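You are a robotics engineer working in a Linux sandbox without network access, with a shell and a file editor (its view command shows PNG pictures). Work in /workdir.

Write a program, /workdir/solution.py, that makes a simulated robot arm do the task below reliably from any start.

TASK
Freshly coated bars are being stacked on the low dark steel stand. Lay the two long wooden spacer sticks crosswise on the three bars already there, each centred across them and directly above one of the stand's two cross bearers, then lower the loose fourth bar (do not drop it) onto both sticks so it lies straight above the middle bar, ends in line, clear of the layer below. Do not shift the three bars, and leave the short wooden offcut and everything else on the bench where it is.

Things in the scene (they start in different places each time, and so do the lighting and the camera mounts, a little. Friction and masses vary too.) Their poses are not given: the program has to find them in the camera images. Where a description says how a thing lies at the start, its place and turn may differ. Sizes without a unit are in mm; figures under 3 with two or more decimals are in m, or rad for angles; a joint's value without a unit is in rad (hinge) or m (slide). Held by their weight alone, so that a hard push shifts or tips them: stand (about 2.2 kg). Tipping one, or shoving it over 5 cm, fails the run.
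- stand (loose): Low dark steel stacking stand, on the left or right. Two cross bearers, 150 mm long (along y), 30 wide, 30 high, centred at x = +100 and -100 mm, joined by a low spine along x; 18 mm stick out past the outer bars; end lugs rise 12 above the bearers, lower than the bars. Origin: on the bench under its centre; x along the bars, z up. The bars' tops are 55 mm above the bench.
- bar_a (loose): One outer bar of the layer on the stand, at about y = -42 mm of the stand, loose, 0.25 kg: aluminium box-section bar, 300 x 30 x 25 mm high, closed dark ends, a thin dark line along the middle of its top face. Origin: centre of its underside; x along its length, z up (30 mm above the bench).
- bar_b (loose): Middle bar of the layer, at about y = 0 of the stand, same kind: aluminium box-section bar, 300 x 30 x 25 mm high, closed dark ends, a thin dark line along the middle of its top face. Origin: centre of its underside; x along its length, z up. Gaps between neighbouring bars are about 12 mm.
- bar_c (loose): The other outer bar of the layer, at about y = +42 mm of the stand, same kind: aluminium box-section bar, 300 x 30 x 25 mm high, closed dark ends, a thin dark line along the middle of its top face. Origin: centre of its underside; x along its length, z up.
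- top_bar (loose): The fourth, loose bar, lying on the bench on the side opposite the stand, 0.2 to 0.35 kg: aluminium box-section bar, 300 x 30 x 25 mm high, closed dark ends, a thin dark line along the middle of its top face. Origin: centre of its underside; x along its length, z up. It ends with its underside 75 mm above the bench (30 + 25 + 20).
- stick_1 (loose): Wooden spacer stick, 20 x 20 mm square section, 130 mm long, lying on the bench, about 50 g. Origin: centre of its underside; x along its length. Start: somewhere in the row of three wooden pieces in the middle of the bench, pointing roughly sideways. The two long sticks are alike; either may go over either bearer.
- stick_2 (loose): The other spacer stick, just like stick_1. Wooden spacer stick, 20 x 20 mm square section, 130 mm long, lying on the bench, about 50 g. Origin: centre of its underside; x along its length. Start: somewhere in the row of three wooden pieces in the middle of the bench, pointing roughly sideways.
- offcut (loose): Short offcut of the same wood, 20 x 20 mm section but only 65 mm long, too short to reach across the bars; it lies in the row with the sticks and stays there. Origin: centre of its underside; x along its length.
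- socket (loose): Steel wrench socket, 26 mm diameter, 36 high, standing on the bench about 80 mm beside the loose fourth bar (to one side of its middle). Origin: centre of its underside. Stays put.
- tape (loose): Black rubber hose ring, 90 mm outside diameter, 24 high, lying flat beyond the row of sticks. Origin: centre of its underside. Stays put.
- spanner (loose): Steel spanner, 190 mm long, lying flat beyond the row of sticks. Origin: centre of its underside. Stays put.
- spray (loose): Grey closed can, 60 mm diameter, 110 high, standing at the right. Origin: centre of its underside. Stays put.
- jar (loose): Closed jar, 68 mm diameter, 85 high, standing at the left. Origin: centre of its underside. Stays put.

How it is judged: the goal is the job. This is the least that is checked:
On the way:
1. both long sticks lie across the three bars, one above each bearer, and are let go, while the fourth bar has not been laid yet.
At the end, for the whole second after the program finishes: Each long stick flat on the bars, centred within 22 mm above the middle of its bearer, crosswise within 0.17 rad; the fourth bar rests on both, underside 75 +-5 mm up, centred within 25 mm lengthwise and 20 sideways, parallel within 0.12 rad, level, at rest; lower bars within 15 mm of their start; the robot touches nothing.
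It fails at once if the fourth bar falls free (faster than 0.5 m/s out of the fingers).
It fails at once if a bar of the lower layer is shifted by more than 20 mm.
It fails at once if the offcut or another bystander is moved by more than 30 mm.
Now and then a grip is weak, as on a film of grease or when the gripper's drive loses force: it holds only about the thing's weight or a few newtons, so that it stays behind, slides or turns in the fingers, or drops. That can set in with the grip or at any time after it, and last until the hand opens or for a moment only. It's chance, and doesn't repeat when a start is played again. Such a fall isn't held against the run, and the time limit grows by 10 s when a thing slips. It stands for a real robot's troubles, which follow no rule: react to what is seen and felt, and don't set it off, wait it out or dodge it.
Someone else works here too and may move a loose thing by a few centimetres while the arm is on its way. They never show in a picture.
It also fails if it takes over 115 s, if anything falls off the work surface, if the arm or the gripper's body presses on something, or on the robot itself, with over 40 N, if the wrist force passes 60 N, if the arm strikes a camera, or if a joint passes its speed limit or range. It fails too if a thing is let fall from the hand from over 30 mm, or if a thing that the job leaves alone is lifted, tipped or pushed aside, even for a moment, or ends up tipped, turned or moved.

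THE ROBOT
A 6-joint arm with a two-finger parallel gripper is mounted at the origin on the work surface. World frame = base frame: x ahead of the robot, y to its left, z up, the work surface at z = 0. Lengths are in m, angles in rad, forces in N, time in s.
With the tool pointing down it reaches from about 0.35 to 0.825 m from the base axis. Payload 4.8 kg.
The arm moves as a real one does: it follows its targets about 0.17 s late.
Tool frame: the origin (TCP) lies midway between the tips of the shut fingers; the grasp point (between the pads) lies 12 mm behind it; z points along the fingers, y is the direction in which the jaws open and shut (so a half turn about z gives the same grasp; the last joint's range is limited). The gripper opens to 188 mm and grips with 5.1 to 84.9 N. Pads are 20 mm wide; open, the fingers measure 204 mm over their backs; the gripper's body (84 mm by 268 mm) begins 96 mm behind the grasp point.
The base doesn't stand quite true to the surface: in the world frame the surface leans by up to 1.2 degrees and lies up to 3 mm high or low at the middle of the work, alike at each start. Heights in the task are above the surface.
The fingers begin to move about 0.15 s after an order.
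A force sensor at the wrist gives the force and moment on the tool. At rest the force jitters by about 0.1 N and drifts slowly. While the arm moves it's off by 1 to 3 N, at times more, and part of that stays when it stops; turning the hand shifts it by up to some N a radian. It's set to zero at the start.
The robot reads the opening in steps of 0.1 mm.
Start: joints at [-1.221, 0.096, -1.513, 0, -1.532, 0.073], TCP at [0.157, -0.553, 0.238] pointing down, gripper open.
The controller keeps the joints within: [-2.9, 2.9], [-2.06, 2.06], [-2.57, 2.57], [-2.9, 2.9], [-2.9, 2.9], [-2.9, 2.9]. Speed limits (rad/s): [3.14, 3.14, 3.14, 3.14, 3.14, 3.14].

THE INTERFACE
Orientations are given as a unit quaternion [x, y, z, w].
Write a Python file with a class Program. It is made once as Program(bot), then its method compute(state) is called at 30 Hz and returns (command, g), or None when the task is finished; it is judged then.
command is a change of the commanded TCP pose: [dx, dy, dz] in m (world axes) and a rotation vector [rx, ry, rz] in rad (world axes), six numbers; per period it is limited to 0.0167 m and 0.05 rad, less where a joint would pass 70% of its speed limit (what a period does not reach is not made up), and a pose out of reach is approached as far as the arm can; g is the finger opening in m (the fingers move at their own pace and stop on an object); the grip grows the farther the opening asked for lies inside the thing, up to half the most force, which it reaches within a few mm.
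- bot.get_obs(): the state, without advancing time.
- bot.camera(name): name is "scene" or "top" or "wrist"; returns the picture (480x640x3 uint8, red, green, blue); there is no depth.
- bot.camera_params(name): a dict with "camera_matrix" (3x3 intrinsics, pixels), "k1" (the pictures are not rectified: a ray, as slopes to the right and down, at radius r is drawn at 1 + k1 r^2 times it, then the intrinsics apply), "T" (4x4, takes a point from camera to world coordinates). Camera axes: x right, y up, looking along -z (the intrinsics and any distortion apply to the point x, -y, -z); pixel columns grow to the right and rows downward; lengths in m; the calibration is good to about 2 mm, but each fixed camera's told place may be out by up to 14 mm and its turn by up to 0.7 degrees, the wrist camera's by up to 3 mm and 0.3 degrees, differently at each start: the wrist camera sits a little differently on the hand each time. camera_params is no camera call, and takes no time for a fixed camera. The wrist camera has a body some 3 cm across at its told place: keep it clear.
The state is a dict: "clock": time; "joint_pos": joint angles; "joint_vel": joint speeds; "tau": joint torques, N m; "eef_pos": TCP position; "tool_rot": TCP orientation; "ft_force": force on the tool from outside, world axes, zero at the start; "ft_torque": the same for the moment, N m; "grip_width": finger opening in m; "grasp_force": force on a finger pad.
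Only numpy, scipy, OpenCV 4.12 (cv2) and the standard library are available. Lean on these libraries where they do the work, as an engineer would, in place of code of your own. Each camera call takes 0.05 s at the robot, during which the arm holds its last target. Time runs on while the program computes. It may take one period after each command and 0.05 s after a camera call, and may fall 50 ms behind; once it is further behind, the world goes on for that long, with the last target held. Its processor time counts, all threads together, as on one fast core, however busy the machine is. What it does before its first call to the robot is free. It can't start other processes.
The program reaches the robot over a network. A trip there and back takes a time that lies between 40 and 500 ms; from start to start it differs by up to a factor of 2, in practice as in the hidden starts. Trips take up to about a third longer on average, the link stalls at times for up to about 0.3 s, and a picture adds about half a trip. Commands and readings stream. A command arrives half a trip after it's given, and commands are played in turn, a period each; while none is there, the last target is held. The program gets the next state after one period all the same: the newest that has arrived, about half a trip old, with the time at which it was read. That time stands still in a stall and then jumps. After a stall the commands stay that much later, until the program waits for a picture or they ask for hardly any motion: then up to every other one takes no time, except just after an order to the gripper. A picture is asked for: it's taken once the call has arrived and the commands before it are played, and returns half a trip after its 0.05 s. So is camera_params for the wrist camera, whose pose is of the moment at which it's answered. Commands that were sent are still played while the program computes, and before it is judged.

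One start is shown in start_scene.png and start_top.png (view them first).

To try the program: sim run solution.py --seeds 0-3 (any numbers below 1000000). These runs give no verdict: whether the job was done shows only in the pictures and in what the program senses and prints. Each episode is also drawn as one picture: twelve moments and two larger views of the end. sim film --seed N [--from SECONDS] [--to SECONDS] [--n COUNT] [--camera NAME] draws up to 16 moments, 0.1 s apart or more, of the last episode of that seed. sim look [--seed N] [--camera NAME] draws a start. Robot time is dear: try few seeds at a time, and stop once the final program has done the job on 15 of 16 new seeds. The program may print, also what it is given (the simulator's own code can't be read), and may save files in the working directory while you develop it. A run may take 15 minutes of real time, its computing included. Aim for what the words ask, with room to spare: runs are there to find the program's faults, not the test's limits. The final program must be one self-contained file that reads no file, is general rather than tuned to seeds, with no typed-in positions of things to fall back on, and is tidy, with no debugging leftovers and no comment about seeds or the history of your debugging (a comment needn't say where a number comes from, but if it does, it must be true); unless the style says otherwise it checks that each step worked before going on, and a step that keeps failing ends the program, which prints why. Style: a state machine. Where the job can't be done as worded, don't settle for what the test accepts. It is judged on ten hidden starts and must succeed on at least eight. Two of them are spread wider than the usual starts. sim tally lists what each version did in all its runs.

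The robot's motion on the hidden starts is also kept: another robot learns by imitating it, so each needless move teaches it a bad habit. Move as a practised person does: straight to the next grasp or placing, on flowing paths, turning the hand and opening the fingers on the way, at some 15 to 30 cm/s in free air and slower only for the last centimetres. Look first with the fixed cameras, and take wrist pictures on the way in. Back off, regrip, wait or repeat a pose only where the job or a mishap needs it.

View /workdir/start_scene.png

View /workdir/start_top.png

```bash
cd /workdir; ls -la; sim --help; sim run --help; sim look --help; sim film --help; nproc; python3 -V; python3 -c "import cv2,scipy,numpy;print(cv2.__version__,scipy.__version__,numpy.__version__)"
```

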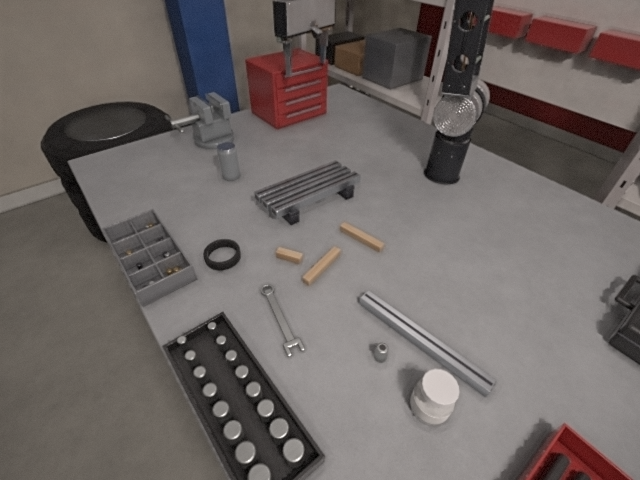

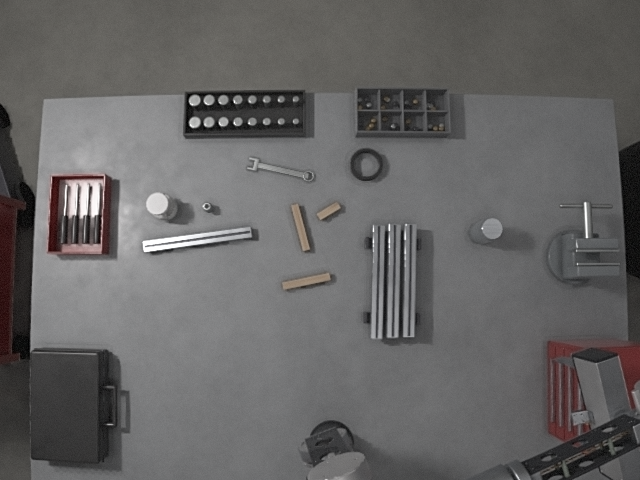

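```text
total 788
drwxr-xr-x  3 agent agent   4096 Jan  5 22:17 .
drwxr-xr-x 23 root  root    4096 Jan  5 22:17 ..
drwxr-xr-x  2 agent agent   4096 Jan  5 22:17 pics
-rw-r--r--  1 agent agent 402915 Jan  1  1970 start_scene.png
-rw-r--r--  1 agent agent 385393 Jan  1  1970 start_top.png
usage: sim [-h] {run,look,film,tally} ...

positional arguments:
  {run,look,film,tally}

options:
  -h, --help            show this help message and exit
usage: sim run [-h] [--seeds SEEDS] [--film] program

positional arguments:
  program

options:
  -h, --help     show this help message and exit
  --seeds SEEDS
  --film
usage: sim look [-h] [--seed SEED] [--camera CAMERA]

options:
  -h, --help       show this help message and exit
  --seed SEED
  --camera CAMERA
usage: sim film [-h] [--seed SEED] [--from START] [--to STOP] [--n N]
                [--camera CAMERA]

options:
  -h, --help       show this help message and exit
  --seed SEED
  --from START
  --to STOP
  --n N
  --camera CAMERA
4
Python 3.13.15
4.12.0 1.16.1 2.3.5
```

```bash
cd /workdir; for s in 0 1 2 3 4 5 6 7; do sim look --seed $s --camera top; done; sim look --seed 0 --camera wrist; sim look --seed 0; ls pics; sim tally
```

```text
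picture: /workdir/pics/look_1.png
picture: /workdir/pics/look_2.png
picture: /workdir/pics/look_3.png
picture: /workdir/pics/look_4.png
picture: /workdir/pics/look_5.png
picture: /workdir/pics/look_6.png
picture: /workdir/pics/look_7.png
picture: /workdir/pics/look_8.png
picture: /workdir/pics/look_9.png
picture: /workdir/pics/look_10.png
look_1.png
look_10.png
look_2.png
look_3.png
look_4.png
look_5.png
look_6.png
look_7.png
look_8.png
look_9.png
no runs yet
```

```bash
cd /workdir; python3 -c "
import cv2,numpy as np
I=[cv2.imread(f'pics/look_{i}.png') for i in range(1,11)]
print([i.shape for i in I])
cv2.imwrite('m.png',np.vstack([np.hstack(I[k:k+3]) for k in (0,3,6)]))"
```

View /workdir/m.png

```text
[(480, 640, 3), (480, 640, 3), (480, 640, 3), (480, 640, 3), (480, 640, 3), (480, 640, 3), (480, 640, 3), (480, 640, 3), (480, 640, 3), (480, 640, 3)]
```

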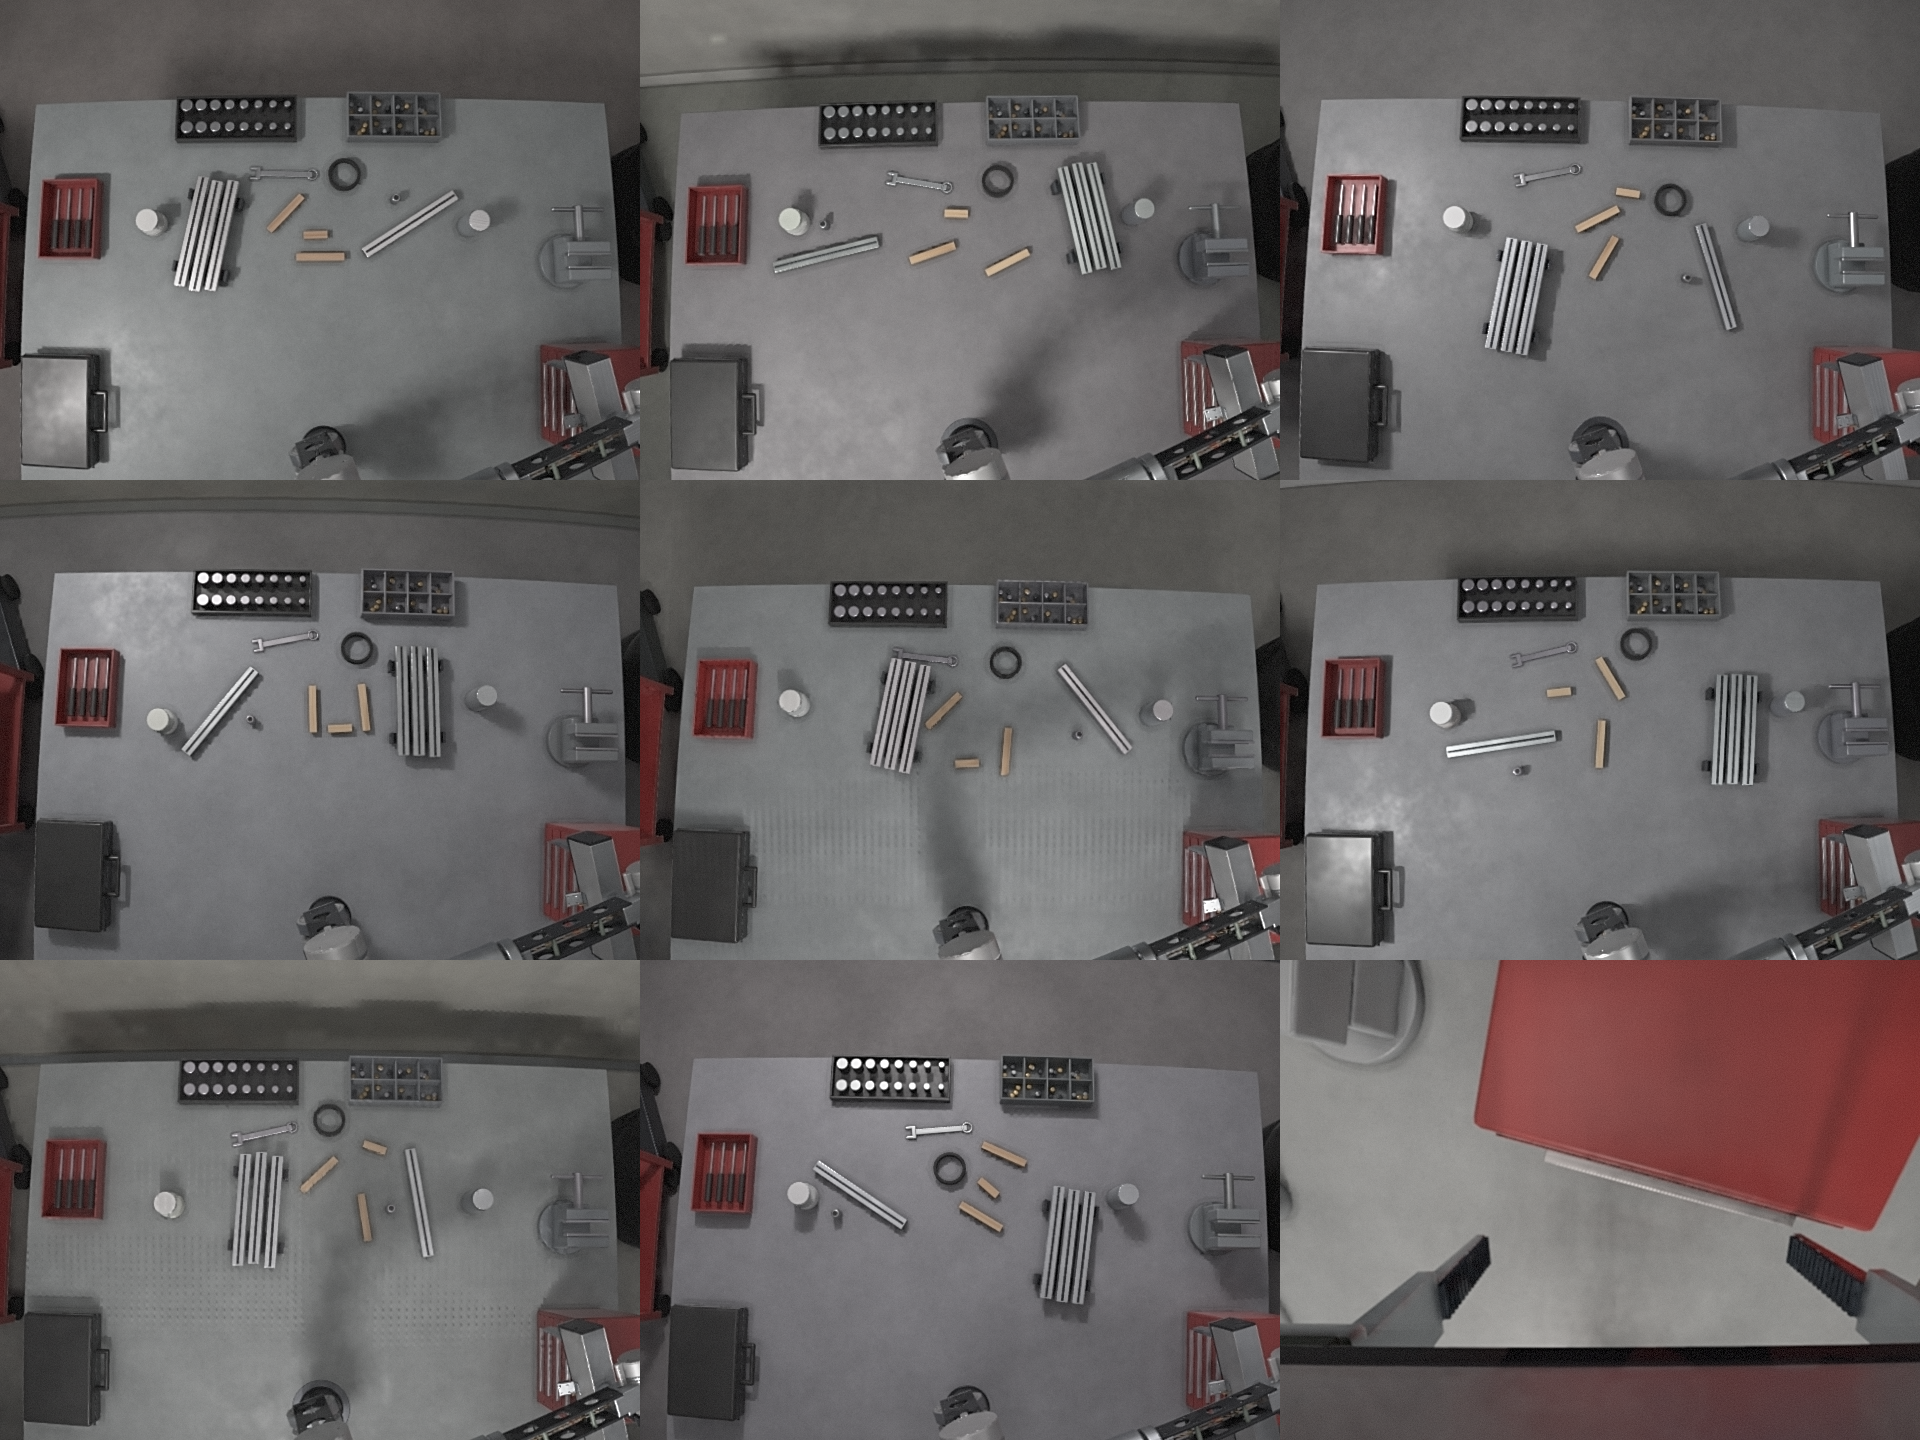

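```bash
cd /workdir; mkdir -p d; cat > probe.py <<'E'
import numpy as np, pickle, time, os
from scipy.spatial.transform import Rotation as R
np.set_printoptions(precision=4,suppress=True,linewidth=160)
class Program:
    def __init__(s,bot):
        s.bot=bot; s.g=s.run(); s.rec=[]; s.log=[]
    def snap(s,n):
        t0=s.bot.get_obs()['clock']
        im=s.bot.camera(n); o1=s.bot.get_obs(); p=s.bot.camera_params(n); o=s.bot.get_obs()
        print(n,t0,o1['clock'],o['clock'])
        s.rec.append((n,im,p,o)); return p,o
    def move(s,p,yaw,g,T):
        Rt=R.from_euler('z',yaw)*R.from_euler('x',np.pi)
        dp=np.array(p)-s.p; dr=(Rt*s.R.inv()).as_rotvec(); n=int(T*30)
        f=lambda u:u*u*(3-2*u)
        for i in range(n):
            k=f((i+1)/n)-f(i/n); s.p=s.p+dp*k
            yield np.r_[dp*k,dr*k],g
        s.R=Rt
    def run(s):
        st=s.st; print(st)
        for n in('top','scene','wrist'):
            p,o=s.snap(n); print(p)
        s.p=np.array(st['eef_pos']); s.R=R.from_quat(st['tool_rot']); print(s.R.as_matrix())
        M=np.eye(4);M[:3,:3]=R.from_quat(o['tool_rot']).as_matrix();M[:3,3]=o['eef_pos']
        print(np.linalg.inv(M)@p['T'])
        y0=np.arctan2(M[1,0],M[0,0]); print(y0)
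        y=y0+1.29
        yield from s.move([.5,-.2,.24],y,.07,2.5)
        s.snap('wrist')
        yield from s.move([.52,0,.16],y,.05,1.5)
        for i in range(12): yield np.zeros(6),.05
        s.snap('wrist')
        yield from s.move([.52,.27,.2],y,0.0,1.5)
        for i in range(12): yield np.zeros(6),.0
        s.snap('wrist');s.snap('top');s.snap('scene')
        pickle.dump((s.rec,s.log),open('d/probe%d.pkl'%len(os.listdir('d')),'wb'))
    def compute(s,st):
        s.st=st
        r=next(s.g,None)
        if r: s.log.append((st,s.p.copy(),r[1]))
        return r
E
time sim run probe.py --seeds 0; ls d pics
```

```text
seed 0: ran (11.35 s)
  peaks (forces smoothed over 0.04 s; joint_speed as a share of its limit): {'wrist_N': 3.25, 'joint_speed': 0.19}
  printed:
    {'clock': 0.0, 'joint_pos': array([-1.2247,  0.1009, -1.5194,  0.0045, -1.5285,  0.0729]), 'joint_vel': array([-0.0001, -0.0065,  0.0093, -0.0056, -0.0092, -0.0007]), 'tau': array([  0.4394, -22.3663,  19.4464,  -1.1806,  -0.2727,   0.0074]), 'eef_pos': array([ 0.1563, -0.552 ,  0.2323]), 'tool_rot': array([ 0.7967, -0.6043, -0.0018, -0.0039]), 'ft_force': array([0., 0., 0.]), 'ft_torque': array([-0.0001, -0.0008,  0.0005]), 'grasp_force': 0.0, 'grip_width': 0.188136}
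    top 0.0 0.2667 0.2667
    {'camera_matrix': array([[518.8095,   0.    , 315.5077],
           [  0.    , 518.8095, 245.3152],
           [  0.    ,   0.    ,   1.    ]]), 'k1': -0.12313159550285666, 'T': array([[-0.013 ,  0.9959, -0.0892,  0.4274],
           [-0.9999, -0.0124,  0.0069,  0.0294],
           [ 0.0058,  0.0893,  0.996 ,  1.4224],
           [ 0.    ,  0.    ,  0.    ,  1.    ]])}
    scene 0.2667 0.625 0.625
    {'camera_matrix': array([[348.6542,   0.    , 321.2335],
           [  0.    , 348.6542, 237.6949],
           [  0.    ,   0.    ,   1.    ]]), 'k1': -0.018217583844423645, 'T': array([[-0.757 , -0.4331,  0.4893,  0.9538],
           [ 0.653 , -0.529 ,  0.542 ,  0.5053],
           [ 0.0241,  0.7298,  0.6832,  0.6414],
           [ 0.    ,  0.    ,  0.    ,  1.    ]])}
    wrist 0.625 0.9917 1.2
    {'camera_matrix': array([[341.8694,   0.    , 326.6928],
           [  0.    , 341.8694, 241.1261],
           [  0.    ,   0.    ,   1.    ]]), 'k1': -0.02227657168163157, 'T': array([[-0.9627,  0.2616,  0.0691,  0.1963],
           [-0.2706, -0.9279, -0.2565, -0.6282],
           [-0.003 , -0.2657,  0.9641,  0.432 ],
           [ 0.    ,  0.    ,  0.    ,  1.    ]])}
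    [[ 0.2696 -0.963   0.0018]
     [-0.9629 -0.2696  0.0083]
     [-0.0075 -0.004  -1.    ]]
    [[ 0.0011  0.9663  0.2576  0.0827]
     [ 1.     -0.0008 -0.0012 -0.0188]
     [-0.001   0.2576 -0.9663 -0.2008]
     [ 0.      0.      0.      1.    ]]
    -1.2978850299206002
    wrist 3.7 4.0667 4.275
    wrist 6.175 6.5417 6.75
    wrist 8.65 9.0167 9.225
    top 9.225 9.5833 9.5833
    scene 9.5833 9.95 9.95
seed 0 drawn, picture: /workdir/pics/film_1_0.png
1 run
d:
probe0.pkl

pics:
film_1_0.png
look_1.png
look_10.png
look_2.png
look_3.png
look_4.png
look_5.png
look_6.png
look_7.png
look_8.png
look_9.png

real	0m9.563s
user	0m0.026s
sys	0m0.005s
```

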